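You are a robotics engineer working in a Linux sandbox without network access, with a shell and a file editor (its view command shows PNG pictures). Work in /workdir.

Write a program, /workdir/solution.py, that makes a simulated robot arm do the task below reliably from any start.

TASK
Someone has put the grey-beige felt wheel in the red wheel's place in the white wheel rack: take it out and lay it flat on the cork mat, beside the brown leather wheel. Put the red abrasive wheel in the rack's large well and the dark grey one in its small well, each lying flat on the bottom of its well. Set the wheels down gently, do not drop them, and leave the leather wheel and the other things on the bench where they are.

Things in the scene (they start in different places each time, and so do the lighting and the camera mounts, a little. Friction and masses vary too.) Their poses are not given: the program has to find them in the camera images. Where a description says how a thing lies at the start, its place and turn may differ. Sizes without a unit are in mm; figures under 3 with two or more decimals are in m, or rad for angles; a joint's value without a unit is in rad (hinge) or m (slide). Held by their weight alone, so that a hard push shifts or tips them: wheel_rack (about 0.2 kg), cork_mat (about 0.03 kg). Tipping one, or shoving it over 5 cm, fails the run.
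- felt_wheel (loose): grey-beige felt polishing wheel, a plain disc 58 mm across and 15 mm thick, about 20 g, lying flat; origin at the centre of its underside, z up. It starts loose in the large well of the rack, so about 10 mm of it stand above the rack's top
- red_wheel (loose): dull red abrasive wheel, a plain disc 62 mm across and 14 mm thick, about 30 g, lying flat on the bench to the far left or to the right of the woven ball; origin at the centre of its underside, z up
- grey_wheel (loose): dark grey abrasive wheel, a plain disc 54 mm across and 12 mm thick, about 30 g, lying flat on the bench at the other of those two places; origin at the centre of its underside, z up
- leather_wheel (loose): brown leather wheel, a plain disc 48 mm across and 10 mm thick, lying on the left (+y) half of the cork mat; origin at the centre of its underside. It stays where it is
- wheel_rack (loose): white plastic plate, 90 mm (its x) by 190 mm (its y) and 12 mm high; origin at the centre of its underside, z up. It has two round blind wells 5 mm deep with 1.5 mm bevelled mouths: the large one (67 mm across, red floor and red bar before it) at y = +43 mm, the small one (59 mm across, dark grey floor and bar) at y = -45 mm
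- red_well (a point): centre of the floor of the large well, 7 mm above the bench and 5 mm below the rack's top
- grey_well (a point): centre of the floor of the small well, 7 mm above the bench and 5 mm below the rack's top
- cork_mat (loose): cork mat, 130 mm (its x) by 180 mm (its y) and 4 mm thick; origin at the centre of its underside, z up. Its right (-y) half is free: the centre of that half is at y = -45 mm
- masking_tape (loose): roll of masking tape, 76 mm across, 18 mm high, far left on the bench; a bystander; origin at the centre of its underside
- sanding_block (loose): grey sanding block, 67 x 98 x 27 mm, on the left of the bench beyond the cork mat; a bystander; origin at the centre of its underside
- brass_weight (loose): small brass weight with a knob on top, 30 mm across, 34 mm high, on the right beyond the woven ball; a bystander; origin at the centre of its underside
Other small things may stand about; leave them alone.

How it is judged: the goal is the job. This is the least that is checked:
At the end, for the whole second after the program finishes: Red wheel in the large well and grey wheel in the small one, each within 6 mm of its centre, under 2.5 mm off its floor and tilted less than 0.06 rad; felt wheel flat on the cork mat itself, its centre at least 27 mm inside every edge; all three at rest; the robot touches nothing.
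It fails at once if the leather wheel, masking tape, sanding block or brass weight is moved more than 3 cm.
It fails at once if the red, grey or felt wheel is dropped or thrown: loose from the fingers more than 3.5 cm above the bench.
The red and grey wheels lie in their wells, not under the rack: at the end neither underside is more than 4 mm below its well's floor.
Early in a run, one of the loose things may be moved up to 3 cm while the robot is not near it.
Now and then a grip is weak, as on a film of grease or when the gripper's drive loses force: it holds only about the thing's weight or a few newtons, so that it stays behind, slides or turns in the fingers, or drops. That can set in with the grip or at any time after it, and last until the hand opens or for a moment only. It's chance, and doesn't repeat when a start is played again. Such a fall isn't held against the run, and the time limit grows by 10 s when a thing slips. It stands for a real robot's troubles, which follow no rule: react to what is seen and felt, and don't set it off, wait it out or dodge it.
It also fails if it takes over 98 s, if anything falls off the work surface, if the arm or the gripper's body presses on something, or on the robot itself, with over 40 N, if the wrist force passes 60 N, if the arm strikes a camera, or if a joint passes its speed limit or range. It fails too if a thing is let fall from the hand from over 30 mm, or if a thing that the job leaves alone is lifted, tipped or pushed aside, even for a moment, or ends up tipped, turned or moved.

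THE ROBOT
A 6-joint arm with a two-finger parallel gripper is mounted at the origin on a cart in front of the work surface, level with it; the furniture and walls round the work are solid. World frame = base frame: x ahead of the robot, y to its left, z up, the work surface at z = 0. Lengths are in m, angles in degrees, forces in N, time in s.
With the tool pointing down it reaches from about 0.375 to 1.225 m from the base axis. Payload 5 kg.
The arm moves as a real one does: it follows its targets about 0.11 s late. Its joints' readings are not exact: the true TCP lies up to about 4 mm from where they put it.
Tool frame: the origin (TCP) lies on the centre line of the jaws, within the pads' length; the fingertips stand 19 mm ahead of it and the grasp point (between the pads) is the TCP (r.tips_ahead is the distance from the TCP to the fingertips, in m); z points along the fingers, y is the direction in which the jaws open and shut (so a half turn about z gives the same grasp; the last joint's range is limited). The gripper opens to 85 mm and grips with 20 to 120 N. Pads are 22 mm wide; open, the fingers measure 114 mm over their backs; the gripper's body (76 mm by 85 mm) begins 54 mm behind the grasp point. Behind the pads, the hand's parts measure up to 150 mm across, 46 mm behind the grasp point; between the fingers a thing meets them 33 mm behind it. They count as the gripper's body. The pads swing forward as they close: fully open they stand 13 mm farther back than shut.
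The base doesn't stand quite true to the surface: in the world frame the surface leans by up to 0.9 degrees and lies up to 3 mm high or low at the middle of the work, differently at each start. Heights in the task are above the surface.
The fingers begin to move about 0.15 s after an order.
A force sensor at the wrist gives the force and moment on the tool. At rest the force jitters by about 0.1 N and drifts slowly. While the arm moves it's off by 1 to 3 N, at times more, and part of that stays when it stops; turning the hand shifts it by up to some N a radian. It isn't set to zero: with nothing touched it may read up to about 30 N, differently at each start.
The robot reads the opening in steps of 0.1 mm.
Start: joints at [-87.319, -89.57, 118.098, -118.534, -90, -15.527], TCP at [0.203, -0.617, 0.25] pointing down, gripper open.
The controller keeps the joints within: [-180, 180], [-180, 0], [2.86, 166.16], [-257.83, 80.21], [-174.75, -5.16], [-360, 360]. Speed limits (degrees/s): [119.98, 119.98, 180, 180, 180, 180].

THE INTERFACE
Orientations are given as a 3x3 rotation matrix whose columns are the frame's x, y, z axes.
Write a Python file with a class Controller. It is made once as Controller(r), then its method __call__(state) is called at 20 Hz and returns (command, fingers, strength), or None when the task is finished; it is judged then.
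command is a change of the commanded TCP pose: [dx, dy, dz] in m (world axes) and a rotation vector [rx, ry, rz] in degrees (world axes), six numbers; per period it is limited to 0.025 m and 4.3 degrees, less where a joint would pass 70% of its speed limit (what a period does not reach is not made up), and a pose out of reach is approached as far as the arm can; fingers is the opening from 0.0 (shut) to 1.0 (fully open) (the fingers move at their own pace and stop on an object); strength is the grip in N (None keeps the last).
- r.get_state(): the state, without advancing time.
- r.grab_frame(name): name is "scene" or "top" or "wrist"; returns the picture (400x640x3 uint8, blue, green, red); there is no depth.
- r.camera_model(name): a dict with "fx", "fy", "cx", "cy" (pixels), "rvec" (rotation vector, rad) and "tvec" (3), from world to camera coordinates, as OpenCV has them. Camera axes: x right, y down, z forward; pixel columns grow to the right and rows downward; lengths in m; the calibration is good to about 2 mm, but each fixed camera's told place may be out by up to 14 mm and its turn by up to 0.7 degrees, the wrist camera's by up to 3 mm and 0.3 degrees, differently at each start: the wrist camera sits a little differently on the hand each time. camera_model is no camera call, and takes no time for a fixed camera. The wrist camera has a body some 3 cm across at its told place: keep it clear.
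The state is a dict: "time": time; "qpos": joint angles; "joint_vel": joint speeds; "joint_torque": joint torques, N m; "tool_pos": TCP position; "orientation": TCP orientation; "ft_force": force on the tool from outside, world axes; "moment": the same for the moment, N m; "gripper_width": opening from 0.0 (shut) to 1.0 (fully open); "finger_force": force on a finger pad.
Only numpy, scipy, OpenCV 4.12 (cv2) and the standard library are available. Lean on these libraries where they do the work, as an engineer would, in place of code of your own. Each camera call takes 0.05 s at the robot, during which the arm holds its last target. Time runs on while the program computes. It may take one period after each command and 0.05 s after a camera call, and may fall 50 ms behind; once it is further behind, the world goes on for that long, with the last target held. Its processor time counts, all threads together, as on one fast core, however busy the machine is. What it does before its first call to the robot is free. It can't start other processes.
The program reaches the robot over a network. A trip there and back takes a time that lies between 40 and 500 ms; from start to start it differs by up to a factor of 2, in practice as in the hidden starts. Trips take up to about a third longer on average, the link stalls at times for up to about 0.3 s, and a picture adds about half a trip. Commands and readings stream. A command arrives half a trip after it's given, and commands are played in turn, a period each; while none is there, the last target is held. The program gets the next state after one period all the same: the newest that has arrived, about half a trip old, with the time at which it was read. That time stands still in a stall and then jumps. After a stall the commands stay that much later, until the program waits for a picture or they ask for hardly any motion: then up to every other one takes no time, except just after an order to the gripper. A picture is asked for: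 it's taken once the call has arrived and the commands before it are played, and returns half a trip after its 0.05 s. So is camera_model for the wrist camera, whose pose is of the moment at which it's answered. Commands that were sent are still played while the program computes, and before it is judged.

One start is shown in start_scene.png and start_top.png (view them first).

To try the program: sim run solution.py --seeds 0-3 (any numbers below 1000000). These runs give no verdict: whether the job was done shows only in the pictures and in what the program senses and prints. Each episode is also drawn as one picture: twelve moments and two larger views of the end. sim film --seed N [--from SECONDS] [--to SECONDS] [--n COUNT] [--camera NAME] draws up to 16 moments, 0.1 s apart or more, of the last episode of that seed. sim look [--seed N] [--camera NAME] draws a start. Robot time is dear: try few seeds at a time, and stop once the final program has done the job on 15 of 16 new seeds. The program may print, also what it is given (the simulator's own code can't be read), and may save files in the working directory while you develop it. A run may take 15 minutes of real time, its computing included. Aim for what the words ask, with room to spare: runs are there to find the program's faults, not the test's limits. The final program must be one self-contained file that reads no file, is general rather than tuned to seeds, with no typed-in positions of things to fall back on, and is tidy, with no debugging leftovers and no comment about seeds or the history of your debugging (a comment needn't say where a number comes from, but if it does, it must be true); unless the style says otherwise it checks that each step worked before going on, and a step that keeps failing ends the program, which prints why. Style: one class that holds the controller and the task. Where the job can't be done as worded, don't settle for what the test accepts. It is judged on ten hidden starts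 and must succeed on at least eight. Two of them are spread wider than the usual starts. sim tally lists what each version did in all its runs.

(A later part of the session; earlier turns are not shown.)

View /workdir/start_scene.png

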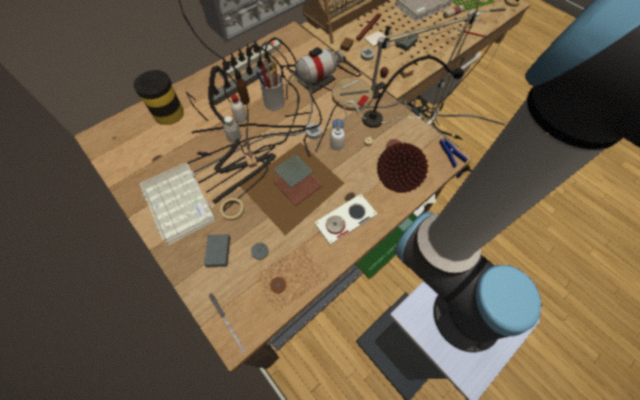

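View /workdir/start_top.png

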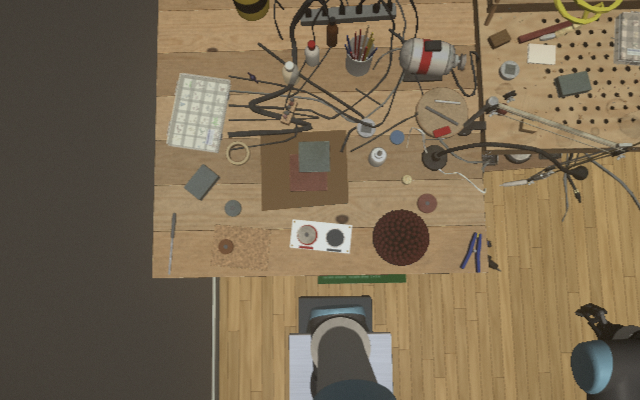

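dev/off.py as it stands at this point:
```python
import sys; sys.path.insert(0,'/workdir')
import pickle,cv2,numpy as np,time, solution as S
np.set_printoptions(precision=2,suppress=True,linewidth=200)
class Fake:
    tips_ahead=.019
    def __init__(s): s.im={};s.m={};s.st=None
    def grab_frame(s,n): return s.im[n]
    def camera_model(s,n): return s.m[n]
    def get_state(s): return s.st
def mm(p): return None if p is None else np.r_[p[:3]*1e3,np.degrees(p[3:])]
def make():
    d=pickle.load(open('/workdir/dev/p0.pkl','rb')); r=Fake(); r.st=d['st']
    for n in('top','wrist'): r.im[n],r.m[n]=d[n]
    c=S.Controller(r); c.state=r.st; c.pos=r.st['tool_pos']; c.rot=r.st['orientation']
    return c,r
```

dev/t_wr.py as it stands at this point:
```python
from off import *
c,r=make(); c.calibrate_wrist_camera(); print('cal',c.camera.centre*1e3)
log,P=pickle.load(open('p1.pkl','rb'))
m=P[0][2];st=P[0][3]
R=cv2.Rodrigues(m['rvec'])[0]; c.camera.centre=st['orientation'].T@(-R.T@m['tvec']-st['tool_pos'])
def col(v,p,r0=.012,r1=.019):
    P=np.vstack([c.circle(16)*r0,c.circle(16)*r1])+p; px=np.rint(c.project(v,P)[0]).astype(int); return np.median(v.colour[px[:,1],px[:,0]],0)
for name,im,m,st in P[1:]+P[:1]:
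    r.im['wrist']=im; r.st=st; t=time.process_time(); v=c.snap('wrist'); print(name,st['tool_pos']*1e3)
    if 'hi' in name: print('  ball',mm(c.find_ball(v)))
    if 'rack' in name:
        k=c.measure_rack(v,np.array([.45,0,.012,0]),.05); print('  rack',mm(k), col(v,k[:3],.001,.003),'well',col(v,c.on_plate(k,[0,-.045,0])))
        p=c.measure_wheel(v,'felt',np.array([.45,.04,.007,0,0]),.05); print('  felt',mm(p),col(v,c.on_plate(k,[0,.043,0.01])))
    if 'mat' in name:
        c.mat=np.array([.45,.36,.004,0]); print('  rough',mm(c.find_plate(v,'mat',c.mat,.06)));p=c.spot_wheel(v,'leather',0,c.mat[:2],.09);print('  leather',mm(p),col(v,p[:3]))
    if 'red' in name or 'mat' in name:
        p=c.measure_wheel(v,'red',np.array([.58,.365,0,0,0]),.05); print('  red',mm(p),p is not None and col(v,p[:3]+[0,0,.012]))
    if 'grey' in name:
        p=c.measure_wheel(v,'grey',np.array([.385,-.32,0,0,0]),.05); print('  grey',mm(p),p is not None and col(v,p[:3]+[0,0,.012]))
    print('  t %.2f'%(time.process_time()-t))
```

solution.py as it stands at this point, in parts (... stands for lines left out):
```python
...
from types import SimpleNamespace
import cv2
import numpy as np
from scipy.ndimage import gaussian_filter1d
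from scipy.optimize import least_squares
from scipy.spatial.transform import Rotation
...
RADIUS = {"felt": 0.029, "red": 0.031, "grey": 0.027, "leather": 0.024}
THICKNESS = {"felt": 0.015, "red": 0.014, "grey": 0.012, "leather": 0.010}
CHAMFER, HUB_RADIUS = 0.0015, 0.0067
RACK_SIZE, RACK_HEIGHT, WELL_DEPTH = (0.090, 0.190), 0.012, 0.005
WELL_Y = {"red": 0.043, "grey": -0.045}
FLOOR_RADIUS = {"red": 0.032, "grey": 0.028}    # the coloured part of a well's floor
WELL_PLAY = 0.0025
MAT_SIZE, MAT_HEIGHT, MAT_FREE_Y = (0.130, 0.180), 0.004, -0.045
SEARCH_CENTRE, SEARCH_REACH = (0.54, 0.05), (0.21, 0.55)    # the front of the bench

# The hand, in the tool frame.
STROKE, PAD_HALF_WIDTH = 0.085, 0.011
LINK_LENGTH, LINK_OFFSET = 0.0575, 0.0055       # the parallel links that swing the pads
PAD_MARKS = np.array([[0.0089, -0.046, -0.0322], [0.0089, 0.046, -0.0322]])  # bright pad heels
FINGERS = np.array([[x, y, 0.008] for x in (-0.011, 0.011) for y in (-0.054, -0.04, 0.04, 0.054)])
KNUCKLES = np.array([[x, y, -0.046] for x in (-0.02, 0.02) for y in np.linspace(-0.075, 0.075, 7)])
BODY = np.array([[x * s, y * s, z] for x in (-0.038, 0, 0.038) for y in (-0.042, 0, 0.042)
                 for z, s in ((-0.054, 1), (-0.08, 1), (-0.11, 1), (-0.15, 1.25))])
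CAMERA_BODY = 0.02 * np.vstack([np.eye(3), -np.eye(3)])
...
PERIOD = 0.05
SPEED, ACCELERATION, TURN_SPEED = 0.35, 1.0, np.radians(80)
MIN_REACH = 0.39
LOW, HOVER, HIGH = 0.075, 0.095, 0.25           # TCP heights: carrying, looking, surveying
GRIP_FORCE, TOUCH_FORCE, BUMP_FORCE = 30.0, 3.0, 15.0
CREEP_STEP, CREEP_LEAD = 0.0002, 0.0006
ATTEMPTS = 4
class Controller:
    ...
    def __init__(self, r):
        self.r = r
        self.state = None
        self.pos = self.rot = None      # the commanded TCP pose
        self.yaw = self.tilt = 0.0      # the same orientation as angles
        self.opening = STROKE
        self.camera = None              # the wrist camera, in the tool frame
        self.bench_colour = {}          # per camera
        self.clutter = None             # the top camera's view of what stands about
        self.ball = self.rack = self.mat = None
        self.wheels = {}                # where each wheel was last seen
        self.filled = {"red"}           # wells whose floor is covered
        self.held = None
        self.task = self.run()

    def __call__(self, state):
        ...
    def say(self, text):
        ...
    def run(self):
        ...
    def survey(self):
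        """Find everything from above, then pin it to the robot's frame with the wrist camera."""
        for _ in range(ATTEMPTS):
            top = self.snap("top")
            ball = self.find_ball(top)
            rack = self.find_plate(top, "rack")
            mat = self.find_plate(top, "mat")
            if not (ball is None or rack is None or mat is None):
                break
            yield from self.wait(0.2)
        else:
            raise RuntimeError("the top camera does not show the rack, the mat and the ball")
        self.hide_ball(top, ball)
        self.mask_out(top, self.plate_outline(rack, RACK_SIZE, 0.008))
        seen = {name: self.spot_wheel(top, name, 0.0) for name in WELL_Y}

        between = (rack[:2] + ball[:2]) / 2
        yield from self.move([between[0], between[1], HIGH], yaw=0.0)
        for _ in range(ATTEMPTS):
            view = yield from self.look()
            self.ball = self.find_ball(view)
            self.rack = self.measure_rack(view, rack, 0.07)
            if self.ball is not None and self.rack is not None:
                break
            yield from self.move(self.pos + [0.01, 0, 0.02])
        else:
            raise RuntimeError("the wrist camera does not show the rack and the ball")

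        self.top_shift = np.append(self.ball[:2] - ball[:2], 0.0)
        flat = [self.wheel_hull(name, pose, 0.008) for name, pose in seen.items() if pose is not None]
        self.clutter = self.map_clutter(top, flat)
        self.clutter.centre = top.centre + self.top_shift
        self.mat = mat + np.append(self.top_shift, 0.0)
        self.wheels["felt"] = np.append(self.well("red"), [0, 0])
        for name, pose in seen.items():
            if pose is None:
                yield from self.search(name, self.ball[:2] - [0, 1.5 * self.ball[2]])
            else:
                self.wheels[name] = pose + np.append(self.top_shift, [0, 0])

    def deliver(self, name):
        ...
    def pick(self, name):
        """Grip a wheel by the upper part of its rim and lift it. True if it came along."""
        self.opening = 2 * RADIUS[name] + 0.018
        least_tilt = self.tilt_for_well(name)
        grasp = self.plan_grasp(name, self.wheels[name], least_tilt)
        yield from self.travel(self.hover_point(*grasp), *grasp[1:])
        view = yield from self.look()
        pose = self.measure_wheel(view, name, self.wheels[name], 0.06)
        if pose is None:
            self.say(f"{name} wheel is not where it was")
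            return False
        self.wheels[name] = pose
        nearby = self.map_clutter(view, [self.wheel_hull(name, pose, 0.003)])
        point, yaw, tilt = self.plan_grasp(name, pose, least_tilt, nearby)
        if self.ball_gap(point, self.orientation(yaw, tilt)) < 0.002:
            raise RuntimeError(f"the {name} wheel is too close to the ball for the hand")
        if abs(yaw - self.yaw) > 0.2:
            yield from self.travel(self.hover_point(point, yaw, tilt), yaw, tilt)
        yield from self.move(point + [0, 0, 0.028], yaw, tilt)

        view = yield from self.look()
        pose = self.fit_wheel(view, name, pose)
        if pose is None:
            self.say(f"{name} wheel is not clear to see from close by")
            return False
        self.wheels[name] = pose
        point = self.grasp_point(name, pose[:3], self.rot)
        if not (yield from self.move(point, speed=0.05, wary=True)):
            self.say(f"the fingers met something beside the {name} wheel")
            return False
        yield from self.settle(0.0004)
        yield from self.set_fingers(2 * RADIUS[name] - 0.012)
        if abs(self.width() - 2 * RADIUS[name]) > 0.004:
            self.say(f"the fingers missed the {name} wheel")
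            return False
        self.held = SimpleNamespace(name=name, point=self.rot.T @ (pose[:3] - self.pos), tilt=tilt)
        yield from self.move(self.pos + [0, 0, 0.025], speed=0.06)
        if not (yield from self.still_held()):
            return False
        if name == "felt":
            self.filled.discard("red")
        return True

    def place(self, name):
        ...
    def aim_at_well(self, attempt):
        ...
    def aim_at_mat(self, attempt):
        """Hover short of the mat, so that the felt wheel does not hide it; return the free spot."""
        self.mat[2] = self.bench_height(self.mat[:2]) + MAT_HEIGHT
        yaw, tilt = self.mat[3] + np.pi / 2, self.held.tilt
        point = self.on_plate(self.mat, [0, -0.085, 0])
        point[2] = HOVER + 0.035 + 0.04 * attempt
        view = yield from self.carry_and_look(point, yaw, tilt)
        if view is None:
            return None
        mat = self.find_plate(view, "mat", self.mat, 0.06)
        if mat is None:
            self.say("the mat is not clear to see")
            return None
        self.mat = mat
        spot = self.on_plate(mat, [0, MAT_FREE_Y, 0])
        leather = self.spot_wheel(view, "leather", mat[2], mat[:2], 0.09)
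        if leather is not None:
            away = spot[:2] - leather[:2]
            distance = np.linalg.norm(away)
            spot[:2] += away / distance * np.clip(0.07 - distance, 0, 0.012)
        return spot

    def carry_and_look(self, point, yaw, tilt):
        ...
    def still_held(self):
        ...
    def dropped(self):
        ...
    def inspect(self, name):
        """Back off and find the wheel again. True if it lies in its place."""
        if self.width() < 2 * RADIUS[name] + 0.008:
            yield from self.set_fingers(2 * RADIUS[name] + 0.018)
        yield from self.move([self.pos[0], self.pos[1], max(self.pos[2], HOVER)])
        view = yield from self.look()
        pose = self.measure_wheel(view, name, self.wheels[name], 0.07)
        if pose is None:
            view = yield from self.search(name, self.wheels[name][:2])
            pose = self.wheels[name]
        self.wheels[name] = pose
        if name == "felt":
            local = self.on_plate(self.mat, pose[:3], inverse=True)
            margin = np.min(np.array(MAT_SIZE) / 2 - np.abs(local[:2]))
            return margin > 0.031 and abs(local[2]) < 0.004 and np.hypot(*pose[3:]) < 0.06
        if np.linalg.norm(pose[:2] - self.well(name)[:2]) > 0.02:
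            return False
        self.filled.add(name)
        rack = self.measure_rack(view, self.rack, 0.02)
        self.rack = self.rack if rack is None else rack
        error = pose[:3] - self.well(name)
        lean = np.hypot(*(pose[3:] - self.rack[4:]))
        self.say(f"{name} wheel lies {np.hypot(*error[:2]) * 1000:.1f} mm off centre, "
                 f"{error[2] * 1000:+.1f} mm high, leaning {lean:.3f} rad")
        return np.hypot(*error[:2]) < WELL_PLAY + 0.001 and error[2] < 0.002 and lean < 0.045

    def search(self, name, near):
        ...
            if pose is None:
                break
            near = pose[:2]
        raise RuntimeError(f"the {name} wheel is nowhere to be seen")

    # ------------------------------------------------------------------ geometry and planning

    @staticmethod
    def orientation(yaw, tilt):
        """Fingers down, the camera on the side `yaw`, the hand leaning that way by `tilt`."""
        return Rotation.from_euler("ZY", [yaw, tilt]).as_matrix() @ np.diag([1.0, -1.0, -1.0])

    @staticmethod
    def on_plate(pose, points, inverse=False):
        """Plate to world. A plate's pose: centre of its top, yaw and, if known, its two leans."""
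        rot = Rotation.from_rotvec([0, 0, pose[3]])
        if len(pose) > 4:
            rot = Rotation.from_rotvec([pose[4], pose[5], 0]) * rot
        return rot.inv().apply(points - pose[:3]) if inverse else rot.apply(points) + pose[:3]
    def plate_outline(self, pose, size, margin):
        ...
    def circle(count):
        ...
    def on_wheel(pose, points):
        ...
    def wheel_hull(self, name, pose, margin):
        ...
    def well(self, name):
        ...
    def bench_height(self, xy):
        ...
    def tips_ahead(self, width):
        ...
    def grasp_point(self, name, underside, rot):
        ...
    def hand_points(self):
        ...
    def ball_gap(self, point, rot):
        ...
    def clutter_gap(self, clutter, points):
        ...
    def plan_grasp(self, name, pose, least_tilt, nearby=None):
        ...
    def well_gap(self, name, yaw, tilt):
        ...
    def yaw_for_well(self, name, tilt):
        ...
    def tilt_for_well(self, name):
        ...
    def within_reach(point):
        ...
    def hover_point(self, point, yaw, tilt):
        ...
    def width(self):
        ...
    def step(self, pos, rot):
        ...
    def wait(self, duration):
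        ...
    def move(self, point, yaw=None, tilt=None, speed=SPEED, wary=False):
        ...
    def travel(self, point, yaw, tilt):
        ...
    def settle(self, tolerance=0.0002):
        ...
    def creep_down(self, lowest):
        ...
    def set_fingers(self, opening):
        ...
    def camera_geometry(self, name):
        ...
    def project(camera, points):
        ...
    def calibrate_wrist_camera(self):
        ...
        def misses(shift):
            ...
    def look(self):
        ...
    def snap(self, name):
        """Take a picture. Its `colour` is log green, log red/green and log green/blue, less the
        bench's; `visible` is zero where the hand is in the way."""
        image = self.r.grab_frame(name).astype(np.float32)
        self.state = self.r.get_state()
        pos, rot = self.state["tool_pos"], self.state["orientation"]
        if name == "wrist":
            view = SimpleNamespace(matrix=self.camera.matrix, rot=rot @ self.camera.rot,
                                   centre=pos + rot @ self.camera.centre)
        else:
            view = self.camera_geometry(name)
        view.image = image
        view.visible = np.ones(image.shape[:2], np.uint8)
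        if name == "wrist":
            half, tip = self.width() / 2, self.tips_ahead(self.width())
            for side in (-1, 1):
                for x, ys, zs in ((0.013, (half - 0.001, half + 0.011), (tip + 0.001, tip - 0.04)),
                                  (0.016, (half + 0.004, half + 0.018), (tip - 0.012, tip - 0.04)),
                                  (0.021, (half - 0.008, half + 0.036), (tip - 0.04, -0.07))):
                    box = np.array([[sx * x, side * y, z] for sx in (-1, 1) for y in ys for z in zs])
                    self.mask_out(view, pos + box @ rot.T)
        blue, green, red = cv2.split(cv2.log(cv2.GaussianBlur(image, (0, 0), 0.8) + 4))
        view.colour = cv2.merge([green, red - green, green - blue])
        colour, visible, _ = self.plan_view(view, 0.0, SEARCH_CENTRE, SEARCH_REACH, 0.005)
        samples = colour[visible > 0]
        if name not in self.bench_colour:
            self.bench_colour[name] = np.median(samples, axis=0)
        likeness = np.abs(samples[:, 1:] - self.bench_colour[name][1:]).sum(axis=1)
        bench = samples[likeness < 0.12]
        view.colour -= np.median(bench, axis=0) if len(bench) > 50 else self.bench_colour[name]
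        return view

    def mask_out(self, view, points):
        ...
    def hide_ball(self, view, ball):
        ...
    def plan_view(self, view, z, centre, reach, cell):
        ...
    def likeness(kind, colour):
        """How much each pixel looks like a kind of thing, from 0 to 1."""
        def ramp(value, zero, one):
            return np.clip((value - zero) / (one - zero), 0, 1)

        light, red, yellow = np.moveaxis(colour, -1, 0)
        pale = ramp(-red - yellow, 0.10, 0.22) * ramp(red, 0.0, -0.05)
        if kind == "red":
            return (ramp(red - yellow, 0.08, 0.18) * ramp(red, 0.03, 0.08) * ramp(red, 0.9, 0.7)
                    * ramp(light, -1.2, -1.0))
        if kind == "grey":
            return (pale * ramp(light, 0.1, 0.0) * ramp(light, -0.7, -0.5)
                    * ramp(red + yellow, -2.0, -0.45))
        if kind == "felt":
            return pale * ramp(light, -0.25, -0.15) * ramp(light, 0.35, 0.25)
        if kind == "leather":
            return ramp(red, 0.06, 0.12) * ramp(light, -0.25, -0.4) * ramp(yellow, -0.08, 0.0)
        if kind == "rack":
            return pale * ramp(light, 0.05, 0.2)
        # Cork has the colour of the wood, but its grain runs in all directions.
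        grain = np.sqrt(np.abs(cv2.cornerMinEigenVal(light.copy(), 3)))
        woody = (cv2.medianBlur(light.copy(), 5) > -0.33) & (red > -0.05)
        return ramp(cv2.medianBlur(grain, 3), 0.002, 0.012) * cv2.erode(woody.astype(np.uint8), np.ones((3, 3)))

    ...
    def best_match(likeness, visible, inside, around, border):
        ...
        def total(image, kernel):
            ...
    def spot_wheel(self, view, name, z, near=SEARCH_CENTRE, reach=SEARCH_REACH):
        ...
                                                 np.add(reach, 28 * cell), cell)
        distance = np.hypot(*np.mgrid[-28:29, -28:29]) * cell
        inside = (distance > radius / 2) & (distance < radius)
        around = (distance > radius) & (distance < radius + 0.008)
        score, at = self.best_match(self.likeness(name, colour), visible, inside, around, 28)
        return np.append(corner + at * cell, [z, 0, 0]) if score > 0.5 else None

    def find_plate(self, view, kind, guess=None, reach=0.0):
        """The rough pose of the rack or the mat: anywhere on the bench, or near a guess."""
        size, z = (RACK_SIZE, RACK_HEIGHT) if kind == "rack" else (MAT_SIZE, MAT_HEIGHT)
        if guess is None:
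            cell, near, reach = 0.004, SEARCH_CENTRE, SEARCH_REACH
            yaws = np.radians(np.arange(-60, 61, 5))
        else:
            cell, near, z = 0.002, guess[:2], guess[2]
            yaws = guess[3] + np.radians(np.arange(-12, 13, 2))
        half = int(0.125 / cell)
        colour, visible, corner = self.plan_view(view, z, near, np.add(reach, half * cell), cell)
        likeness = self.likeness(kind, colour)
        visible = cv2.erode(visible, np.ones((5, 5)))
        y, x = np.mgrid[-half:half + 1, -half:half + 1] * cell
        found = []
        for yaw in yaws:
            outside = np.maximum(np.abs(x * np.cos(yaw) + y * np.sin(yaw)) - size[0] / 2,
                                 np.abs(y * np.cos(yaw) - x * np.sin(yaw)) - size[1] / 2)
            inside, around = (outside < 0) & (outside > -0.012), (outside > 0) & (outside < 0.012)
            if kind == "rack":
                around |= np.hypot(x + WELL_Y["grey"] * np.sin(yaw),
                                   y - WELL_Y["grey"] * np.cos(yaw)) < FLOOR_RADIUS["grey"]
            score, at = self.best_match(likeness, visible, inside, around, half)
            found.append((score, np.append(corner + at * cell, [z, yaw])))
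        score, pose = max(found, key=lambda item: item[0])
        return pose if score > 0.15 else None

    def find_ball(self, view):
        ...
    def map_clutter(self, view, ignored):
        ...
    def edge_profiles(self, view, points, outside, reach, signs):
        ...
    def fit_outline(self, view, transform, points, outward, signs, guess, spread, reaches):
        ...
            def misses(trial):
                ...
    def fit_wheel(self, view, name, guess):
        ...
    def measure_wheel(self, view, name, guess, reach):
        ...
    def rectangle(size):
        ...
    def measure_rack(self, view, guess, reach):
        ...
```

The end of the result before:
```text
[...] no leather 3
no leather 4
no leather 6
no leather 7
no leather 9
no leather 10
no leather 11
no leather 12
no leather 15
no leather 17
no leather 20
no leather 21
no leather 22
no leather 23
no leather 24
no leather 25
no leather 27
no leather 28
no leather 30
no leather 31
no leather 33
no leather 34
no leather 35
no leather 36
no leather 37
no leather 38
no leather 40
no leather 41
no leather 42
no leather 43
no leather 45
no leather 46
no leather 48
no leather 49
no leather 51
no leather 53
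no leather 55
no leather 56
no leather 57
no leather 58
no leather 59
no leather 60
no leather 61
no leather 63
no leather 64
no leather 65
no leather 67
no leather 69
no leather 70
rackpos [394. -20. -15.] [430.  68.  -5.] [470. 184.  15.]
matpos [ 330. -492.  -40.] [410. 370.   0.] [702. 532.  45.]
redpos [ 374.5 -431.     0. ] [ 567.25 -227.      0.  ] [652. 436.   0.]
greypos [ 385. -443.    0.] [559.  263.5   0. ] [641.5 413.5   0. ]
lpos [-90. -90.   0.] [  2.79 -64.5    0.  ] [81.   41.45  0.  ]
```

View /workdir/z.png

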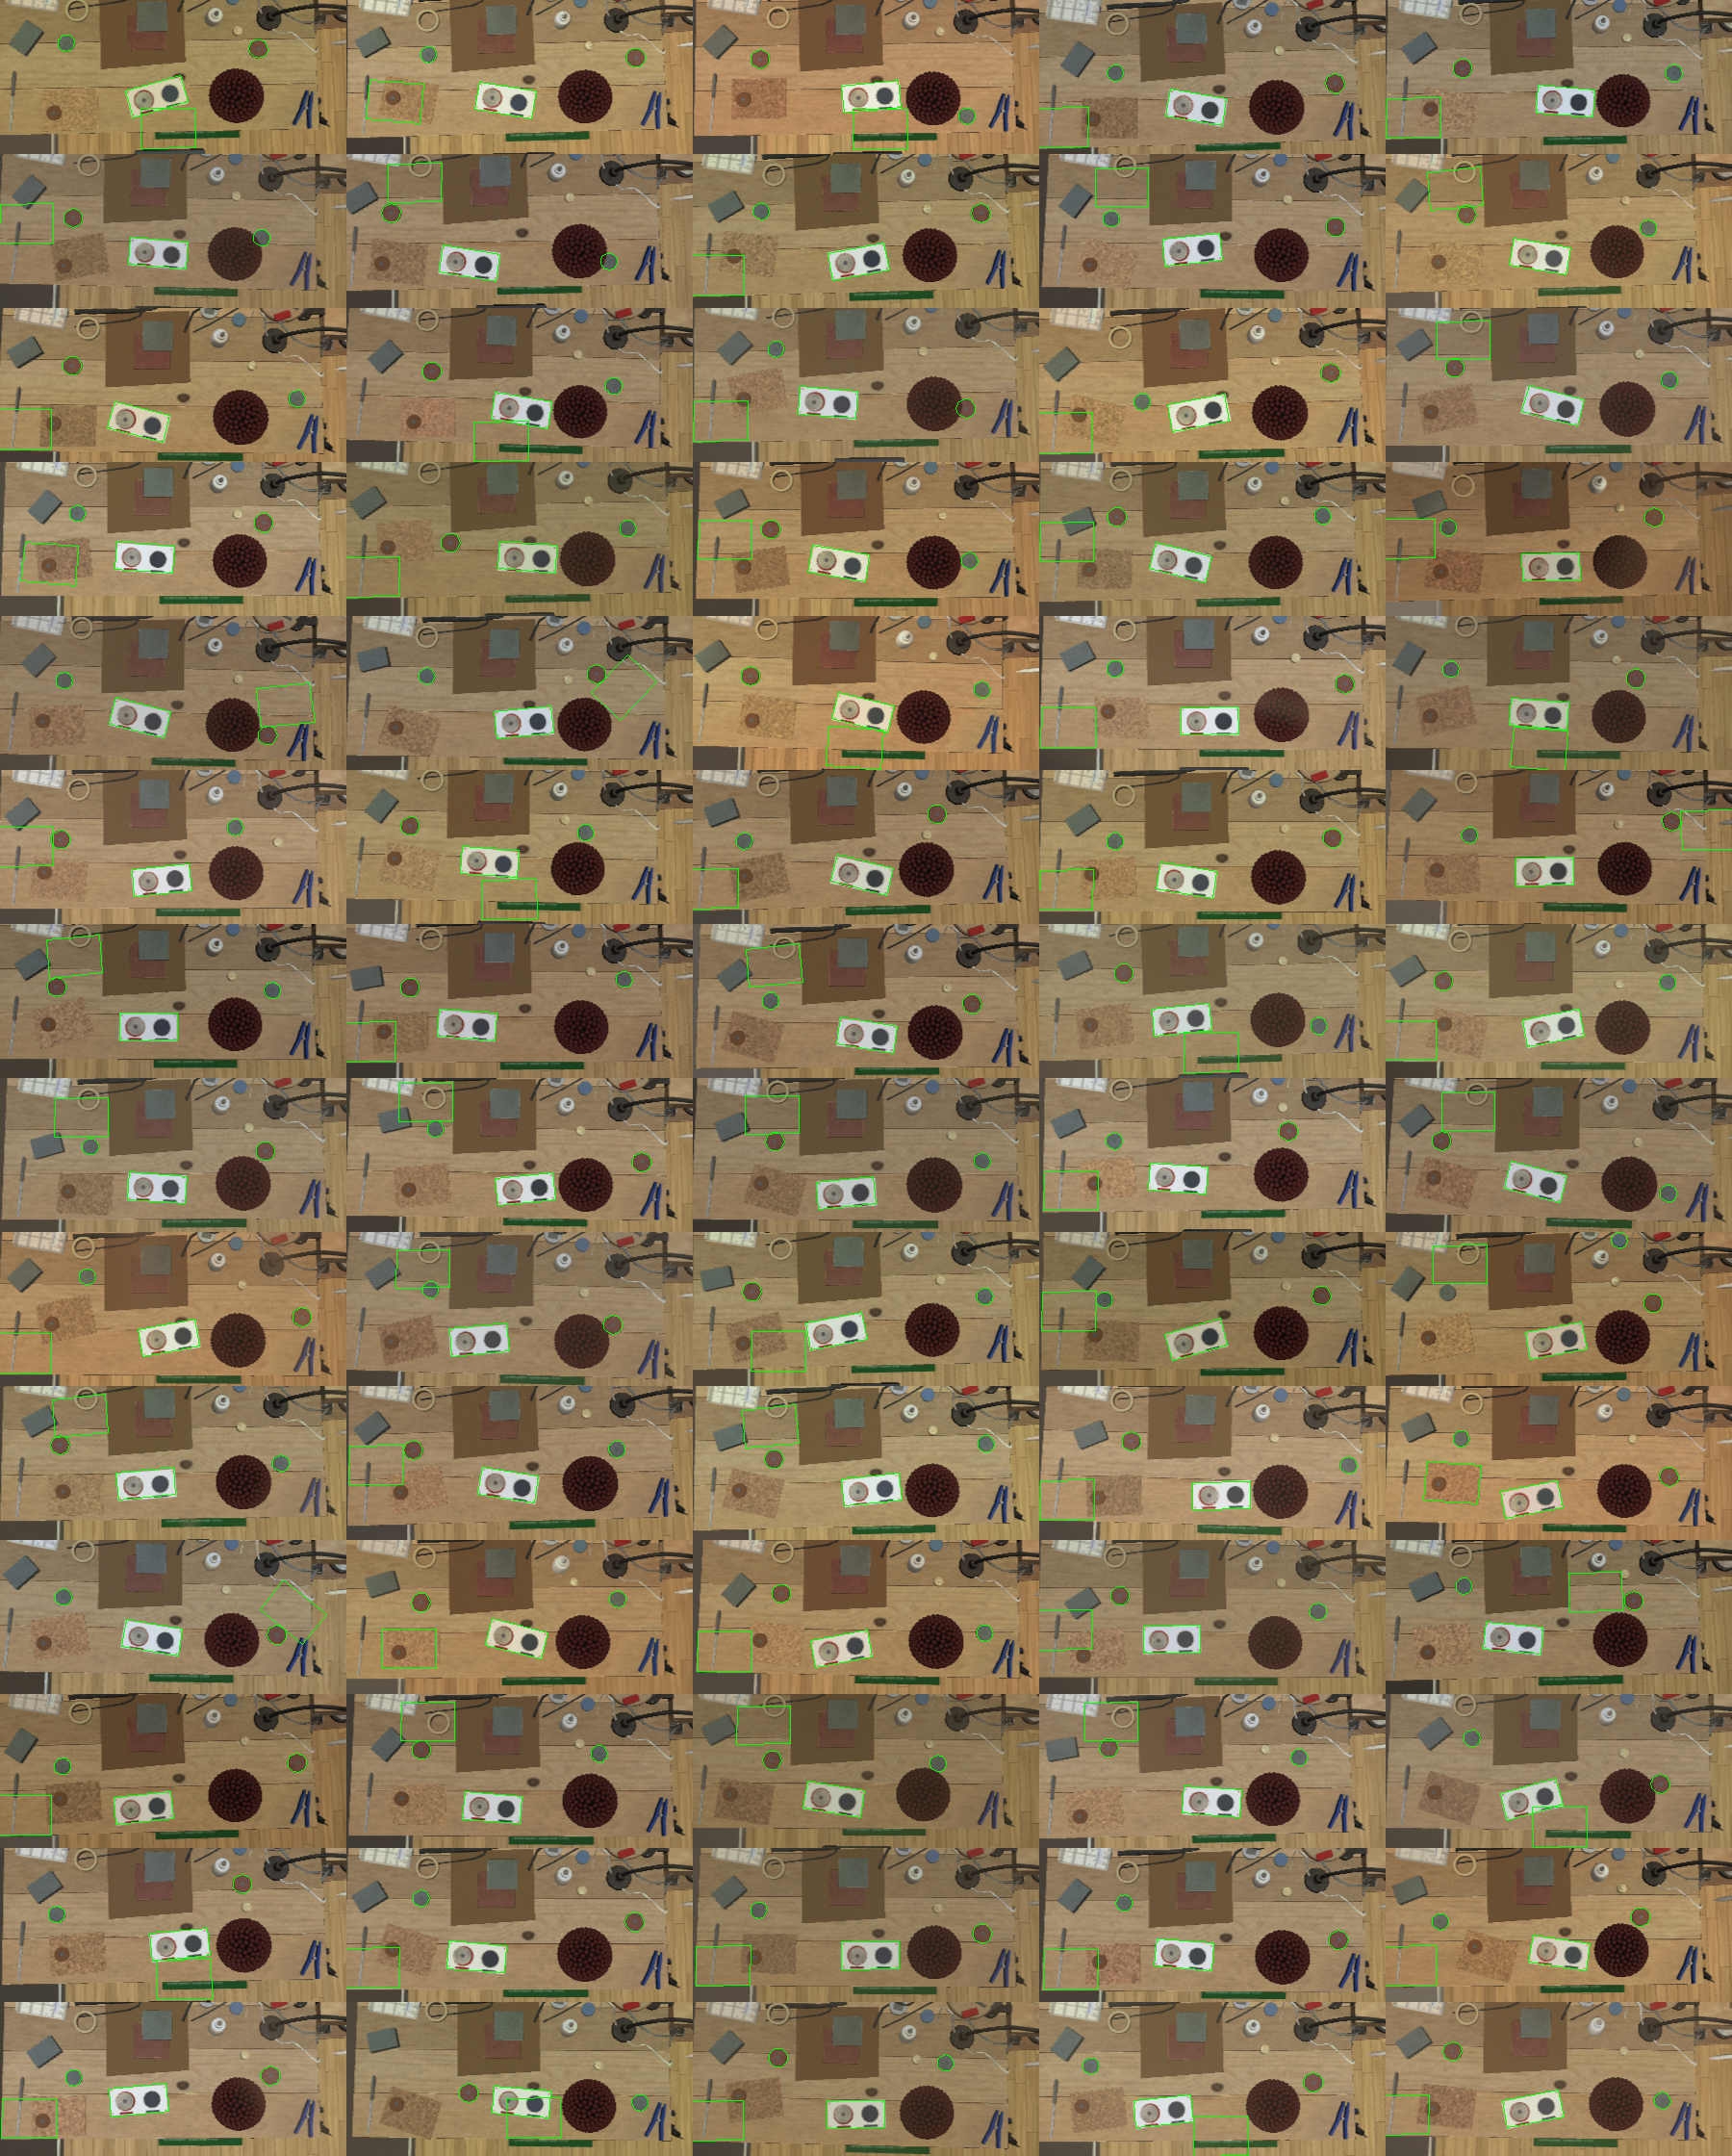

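```bash
cd /workdir/dev; cat > t_g.py <<'E'
from off import *
c,r=make(); c.calibrate_wrist_camera()
log,P=pickle.load(open('p1.pkl','rb'))
out=[]
def show(v,near,cell):
    col,vis,_=c.plan_view(v,0,near,.18,cell); l=col[...,0].copy()
    g=cv2.medianBlur(np.sqrt(np.abs(cv2.cornerMinEigenVal(l,3))),3)
    n=len(g)//2; k=int(.02/cell); print(np.percentile(g[vis>0],[10,50]),np.percentile(g[n-k:n+k,n-k:n+k],[10,50,90])*1e3)
    out.append(cv2.resize(np.clip(g*vis*5000,0,255).astype(np.uint8),(450,450),interpolation=0))
for s in(10,23,28,32,46):
    r.im['top']=cv2.imread(f'top/{s}.png'); c.bench_colour={}; v=c.snap('top'); p=c.spot_wheel(v,'leather',0.004); show(v,p[:2]-[0,.07],.004)
for i,near in((4,(.455,.36)),(6,(.455,.40)),(1,(.45,.15))):
    name,im,m,st=P[i]; r.im['wrist']=im; r.st=st; show(c.snap('wrist'),near,.002)
cv2.imwrite('../z.png',np.vstack([np.hstack(out[:4]),np.hstack(out[4:])]))
sc=[]; bm=c.best_match
def rec(*a):
    x=bm(*a); sc.append(x[0]); return x
c.best_match=rec
L=[]
for s in range(1,71):
    r.im['top']=cv2.imread(f'top/{s}.png'); c.bench_colour={}; v=c.snap('top'); p=c.spot_wheel(v,'leather',0.004); a=sc[-1]
    c.mask_out(v,c.wheel_hull('leather',p,.01)); c.spot_wheel(v,'leather',0.004); L.append([*p[:2],a,sc[-1]])
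print(np.min(L,0),np.max(L,0))
E
python3 t_g.py
```

View /workdir/z.png

```text
[0.   0.01] [14.76 19.74 28.21]
[0.   0.01] [17.13 26.72 38.56]
[0.   0.01] [21.3  30.78 41.87]
[0.   0.01] [16.92 22.61 33.15]
[0.   0.01] [17.05 22.56 30.18]
[0.   0.01] [46.95 67.87 93.8 ]
[0.01 0.02] [ 3.35 67.89 99.25]
[0.   0.01] [ 4.81  7.62 12.99]
[0.37 0.29 0.77 0.05] [0.5  0.46 0.93 0.43]
```

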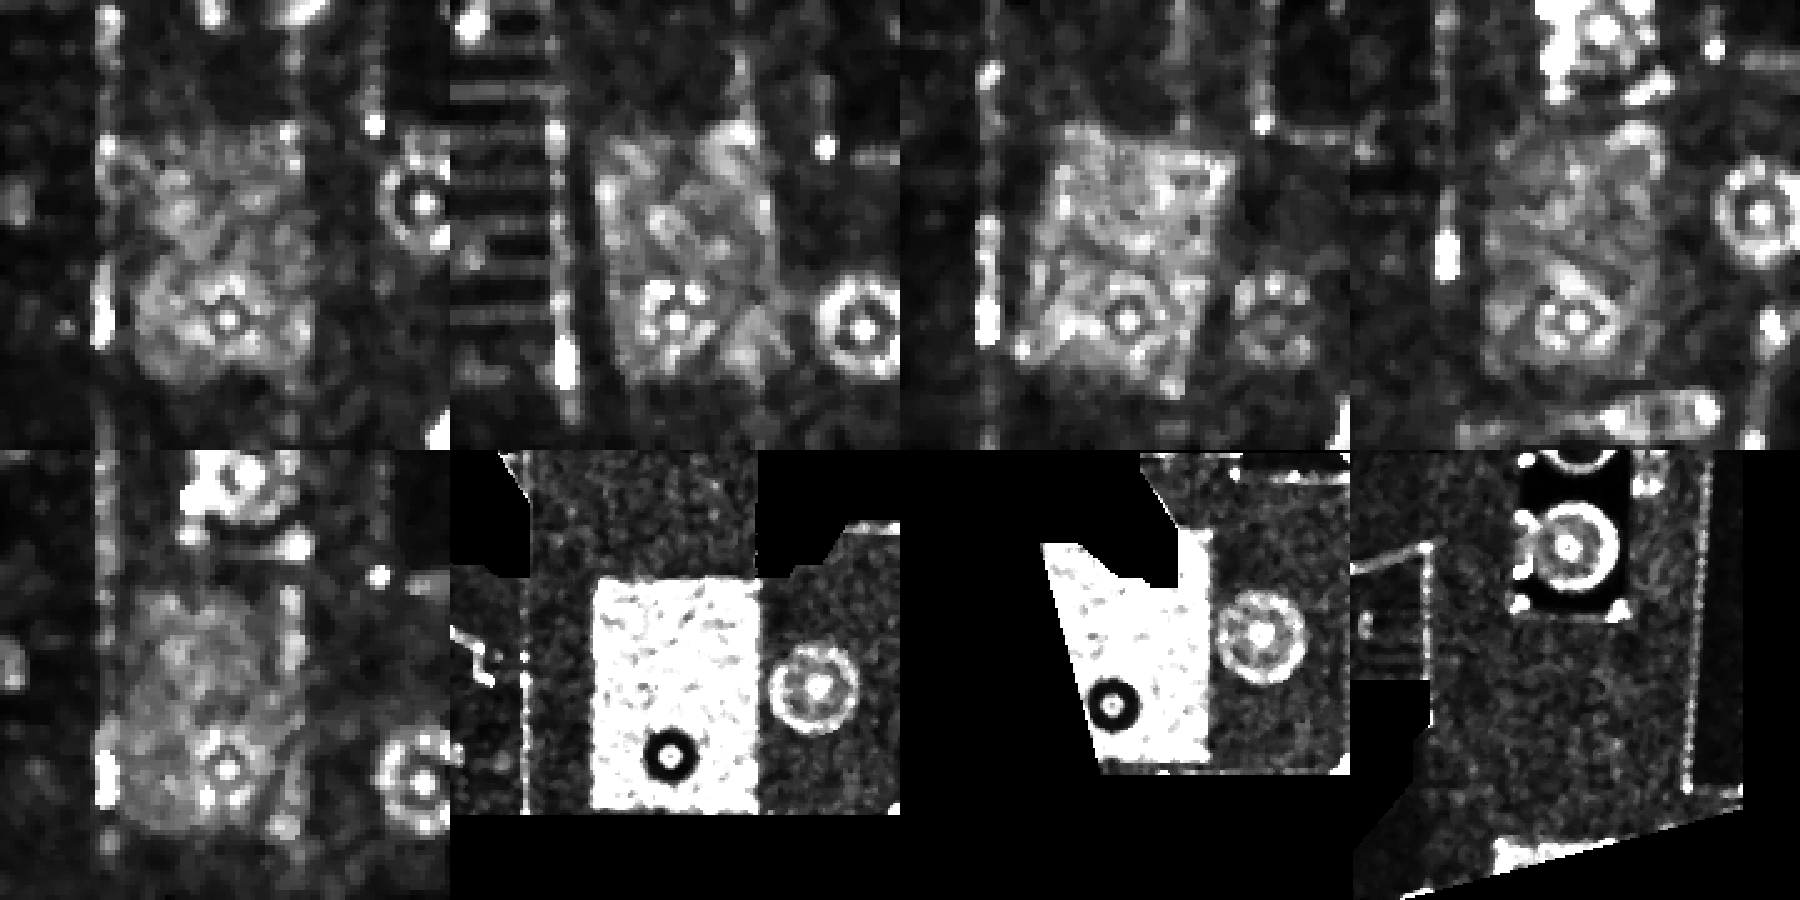

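```bash
cd /workdir; python3 - <<'E'
s=open('solution.py').read()
def R(a,b):
    global s
    assert a in s,a
    s=s.replace(a,b)
a=s.index("        grain = np.sqrt"); b=s.index("    @staticmethod\n    def best_match")
s=s[:a]+'''        grain = np.sqrt(np.abs(cv2.cornerMinEigenVal(light.copy(), 3)))
        return ramp(cv2.medianBlur(grain, 3), 0.018, 0.038)

'''+s[b:]
R("ramp(red + yellow, -2.0, -0.45)","ramp(red + yellow, -1.2, -0.55)")
R("view.colour = cv2.merge([green, red - green, green - blue])","gain = COLOUR_GAIN[name]\n        view.colour = cv2.merge([green, (red - green) * gain, (green - blue) * gain])")
R("\n# The hand, in","COLOUR_GAIN = {\"top\": 1.0, \"wrist\": 0.7}        # the wrist camera's colours are stronger\n\n# The hand, in")
R("ramp(red, 0.9, 0.7)","ramp(red, 0.65, 0.5)")
R("""            mat = self.find_plate(top, "mat")
            if not (ball is None or rack is None or mat is None):""","""            leather = self.spot_wheel(top, "leather", MAT_HEIGHT)
            if not (ball is None or rack is None or leather is None):""")
R("the rack, the mat and the ball","the rack, the leather wheel and the ball")
R("self.mat = mat + np.append(self.top_shift, 0.0)","self.mat = np.append(leather[:3] + self.top_shift + [0, MAT_FREE_Y, 0], 0.0)")
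R("yaws = guess[3] + np.radians(np.arange(-12, 13, 2))","yaws = guess[3] + np.radians(np.linspace(-turn, turn, turn + 1))")
R("guess=None, reach=0.0):","guess=None, reach=0.0, turn=10):")
R('self.find_plate(view, "mat", self.mat, 0.06)','self.find_plate(view, "mat", self.mat, 0.06, turn=30)')
R("return pose if score > 0.15","return pose if score > 0.35")
R("        self.task = self.run()\n","        self.task = self.run()\n        cv2.setNumThreads(1)\n")
R("""            view = yield from self.search(name, self.wheels[name][:2])
            pose = self.wheels[name]
""","""            yield from self.search(name, self.wheels[name][:2])
            return False
""")
R("""                self.wheels[name] = pose
                return view
""","""                self.wheels[name] = pose
                return
""")
open('solution.py','w').write(s)
E
cat > dev/wrap.txt <<'E'

import pickle, os, time
_Base = Controller
np.set_printoptions(precision=1, suppress=True, linewidth=200)
def _mm(p): return None if p is None else np.r_[p[:3]*1e3, np.degrees(p[3:])]
class Controller(_Base):
    def __init__(s, r):
        super().__init__(r); s.pics=[]; s.log=[]
    def __call__(s, st):
        out = super().__call__(st); s.log.append((st, s.pos, s.opening))
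        if out is None:
            pickle.dump((s.pics, s.log, vars(s.camera)), open('/workdir/dev/runs/%d.pkl' % int(time.time()*1000), 'wb'))
        return out
    def snap(s, name):
        v = super().snap(name); s.pics.append((name, v.image.astype(np.uint8), s.state, v.matrix, v.rot, v.centre)); return v
    def fit_wheel(s, v, n, g):
        p = super().fit_wheel(v, n, g); s.say(f'  #{len(s.pics)-1} {n} {_mm(p)} w {s.width()*1e3:.1f} F {s.state["finger_force"]:.0f}' + (f' inhand {s.rot.T@(p[:3]-s.pos)*1e3}' if s.held and p is not None else '')); return p
    def measure_rack(s, *a):
        p = super().measure_rack(*a); s.say(f'  #{len(s.pics)-1} rack {_mm(p)}'); return p
    def find_plate(s, v, k, *a, **kw):
        p = super().find_plate(v, k, *a, **kw)
        if k == 'mat': s.say(f'  #{len(s.pics)-1} mat {_mm(p)}')
        return p
    def plan_grasp(s, *a):
        p = super().plan_grasp(*a); s.say(f'  plan yaw {np.degrees(p[1]):.0f} tilt {np.degrees(p[2]):.0f} ballgap {s.ball_gap(p[0], s.orientation(*p[1:]))*1e3:.0f}'); return p
E
mkdir -p dev/runs; cat > dev/go.sh <<'E'
cd /workdir; cat solution.py dev/wrap.txt > dev/run.py; sim run dev/run.py --seeds $1
E
cd dev; python3 t_wr.py | grep -E "rough|grey|felt|rack"; bash go.sh 7
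```

```text
rack_hi [450.   0. 250.]
  rack [450.68   1.01   9.29   2.41   0.53   0.05] [ 0.39 -0.19 -0.41] well [-0.66 -0.26 -0.44]
  felt [446.82  43.99   3.8    0.94   0.88] [ 0.14 -0.13 -0.25]
rack_lo [450.  30. 100.]
  rack [451.87   1.12   8.06   2.38   0.45  -0.28] [ 0.5  -0.18 -0.32] well [-0.79 -0.22 -0.39]
  felt [447.76  44.07   1.55   0.41   1.07] [ 0.13 -0.13 -0.21]
rack_lo90 [450.   0. 100.]
  rack [453.79   0.08   8.12   2.45  -0.01  -0.2 ] [ 0.46 -0.2  -0.34] well [-0.81 -0.22 -0.42]
  felt [450.27  42.48   2.46  -0.94   0.06] [ 0.16 -0.16 -0.24]
  rough [454. 374.   4.   0.]
grey_hi [ 385. -330.  250.]
  grey [ 383.8  -309.31   -7.87    8.84   -3.25] [-0.25 -0.18 -0.28]
seed 7: ran (89.72 s, 2.95 s of it while the program computed)
  peaks (forces smoothed over 0.04 s; joint_speed as a share of its limit): {'wrist_N': 31.16, 'joint_speed': 0.54}
  printed:
      3.7 s    #1 rack [409.6 152.6  16.8  -7.4   0.1   0.4]
      3.7 s    plan yaw 83 tilt 0 ballgap 259
      6.3 s    #2 felt [420.7 201.7  16.4  -0.8  -3.1] w 76.0 F 0
      6.3 s    plan yaw 83 tilt 0 ballgap 265
      7.3 s    #3 felt [420.8 202.1  14.2   3.1  -2.9] w 76.0 F 0
      8.8 s  the fingers missed the felt wheel
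     10.2 s    #4 felt [349.8 198.    6.6  -0.6   0.6] w 76.0 F 0
     10.2 s    plan yaw 83 tilt 0 ballgap 266
     11.3 s    #5 felt [350.4 198.7   7.2  -0.3   0.2] w 76.0 F 0
     11.3 s    plan yaw 128 tilt 0 ballgap 265
     13.3 s    #6 felt [351.6 199.7   7.4   0.   -0.6] w 76.0 F 0
     15.7 s  felt wheel slipped out
     17.6 s    #8 felt [351.9 198.4   7.3  -0.3  -0.4] w 76.0 F 0
     17.6 s    plan yaw 83 tilt 0 ballgap 266
     19.1 s    #9 felt [350.9 197.8   7.1  -0.4   0.1] w 76.0 F 0
     19.1 s    plan yaw 128 tilt 0 ballgap 264
     20.9 s    #10 felt [352.  198.8   7.4   0.   -0.5] w 76.0 F 0
     23.5 s    #11 felt [352.3 198.5  30.6  -0.5  -0.7] w 54.4 F 32 inhand [-0.4  0.  23.5]
     26.2 s    #12 felt [412.  302.9 106.4  -0.8   0.3] w 54.4 F 32 inhand [-0.4 -0.1 23.6]
     26.2 s    #12 mat [422.1 386.3   9.   -8. ]
     32.6 s  felt wheel: touch at -4.2 mm
     34.0 s    #13 felt [416.1 341.4   5.3  -0.7  -0.1] w 70.0 F 0
     34.0 s  felt wheel is in place
     34.0 s    plan yaw -120 tilt 0 ballgap 440
     38.8 s    #14 red [582.  408.8   3.    0.9  -0.9] w 80.0 F 0
     38.8 s    plan yaw -120 tilt 0 ballgap 444
     39.7 s    #15 red [581.8 408.7   3.1   0.8  -0.7] w 80.0 F 0
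     42.4 s    #16 red [582.1 409.1  26.9   1.2  -1.1] w 60.1 F 32 inhand [-0.5 -0.  21.5]
     47.4 s    #17 red [415.  194.8  73.6  -1.4   0.7] w 60.1 F 32 inhand [-0.5 -0.1 21.4]
     47.4 s    #17 rack [364.2 157.6  17.   10.5  -0.7  -1.1]
     48.7 s    #18 red [356.6 199.1  88.4  -1.9  -0.2] w 60.1 F 32 inhand [-0.7 -0.  21.6]
     48.7 s    #18 rack [363.7 158.1  17.1  10.9  -0.6  -2.6]
     55.2 s  red wheel: touch at -4.9 mm
     56.6 s    #19 red [355.8 199.7   6.1 -12.    0.2] w 74.1 F 0
     56.6 s    #19 rack [363.6 158.2  14.3  10.5   0.4  -0. ]
     56.6 s  red wheel lies 0.8 mm off centre, -3.5 mm high, leaning 0.216 rad
     56.6 s    plan yaw 101 tilt 0 ballgap 278
     57.6 s    #20 red [355.9 201.1   8.2   0.9  -0.1] w 80.0 F 0
     57.6 s    plan yaw 123 tilt 0 ballgap 268
     59.1 s    #21 red [356.2 201.8   8.1   0.8  -0.1] w 80.0 F 0
     61.8 s    #22 red [356.7 201.   30.9  -0.3  -0.4] w 59.9 F 32 inhand [-0.9  0.1 22.5]
     63.3 s    #23 red [356.1 200.1  73.2  -0.2  -0.5] w 59.9 F 32 inhand [-0.5  0.2 21.8]
     63.3 s    #23 rack [363.7 158.1  14.3  10.5   0.4  -0. ]
     68.7 s  red wheel: touch at -2.5 mm
     70.0 s    #24 red [355.8 200.6   8.1  -6.7   0. ] w 74.1 F 0
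     70.0 s    #24 rack [363.7 158.2  14.3  10.5   0.4  -0.1]
     70.0 s  red wheel lies 0.1 mm off centre, -1.4 mm high, leaning 0.123 rad
     70.0 s    plan yaw 101 tilt 0 ballgap 279
     70.7 s    #25 red [356.  201.9  10.8   2.4  -0.1] w 80.0 F 0
     70.7 s    plan yaw 123 tilt 0 ballgap 269
     72.2 s    #26 red [356.1 201.3   8.6   1.1   0. ] w 80.0 F 0
     74.8 s    #27 red [356.8 200.3  30.8  -0.4  -0.5] w 59.8 F 32 inhand [-1.3  0.  23. ]
     76.3 s    #28 red [356.1 199.5  72.4  -0.5  -0.3] w 59.8 F 32 inhand [-1.   0.1 22.6]
     76.3 s    #28 rack [363.7 158.1  14.3  10.5   0.4  -0. ]
     81.9 s  red wheel: touch at -2.8 mm
     83.2 s    #29 red [355.9 201.6   9.7   1.9  -0.2] w 74.1 F 0
     83.2 s    #29 rack [363.7 158.2  14.3  10.5   0.4  -0.1]
     83.2 s  red wheel lies 1.1 mm off centre, +0.1 mm high, leaning 0.026 rad
     83.2 s  red wheel is in place
     83.2 s    plan yaw -109 tilt 16 ballgap 13
     88.2 s    #30 grey [ 431.2 -289.4   -6.1    1.3   -0.5] w 71.9 F 0
     88.2 s    plan yaw -109 tilt 16 ballgap 0
     88.2 s  giving up: the grey wheel is too close to the ball for the hand
seed 7 drawn, picture: /workdir/pics/film_3_7.png
1 run
```

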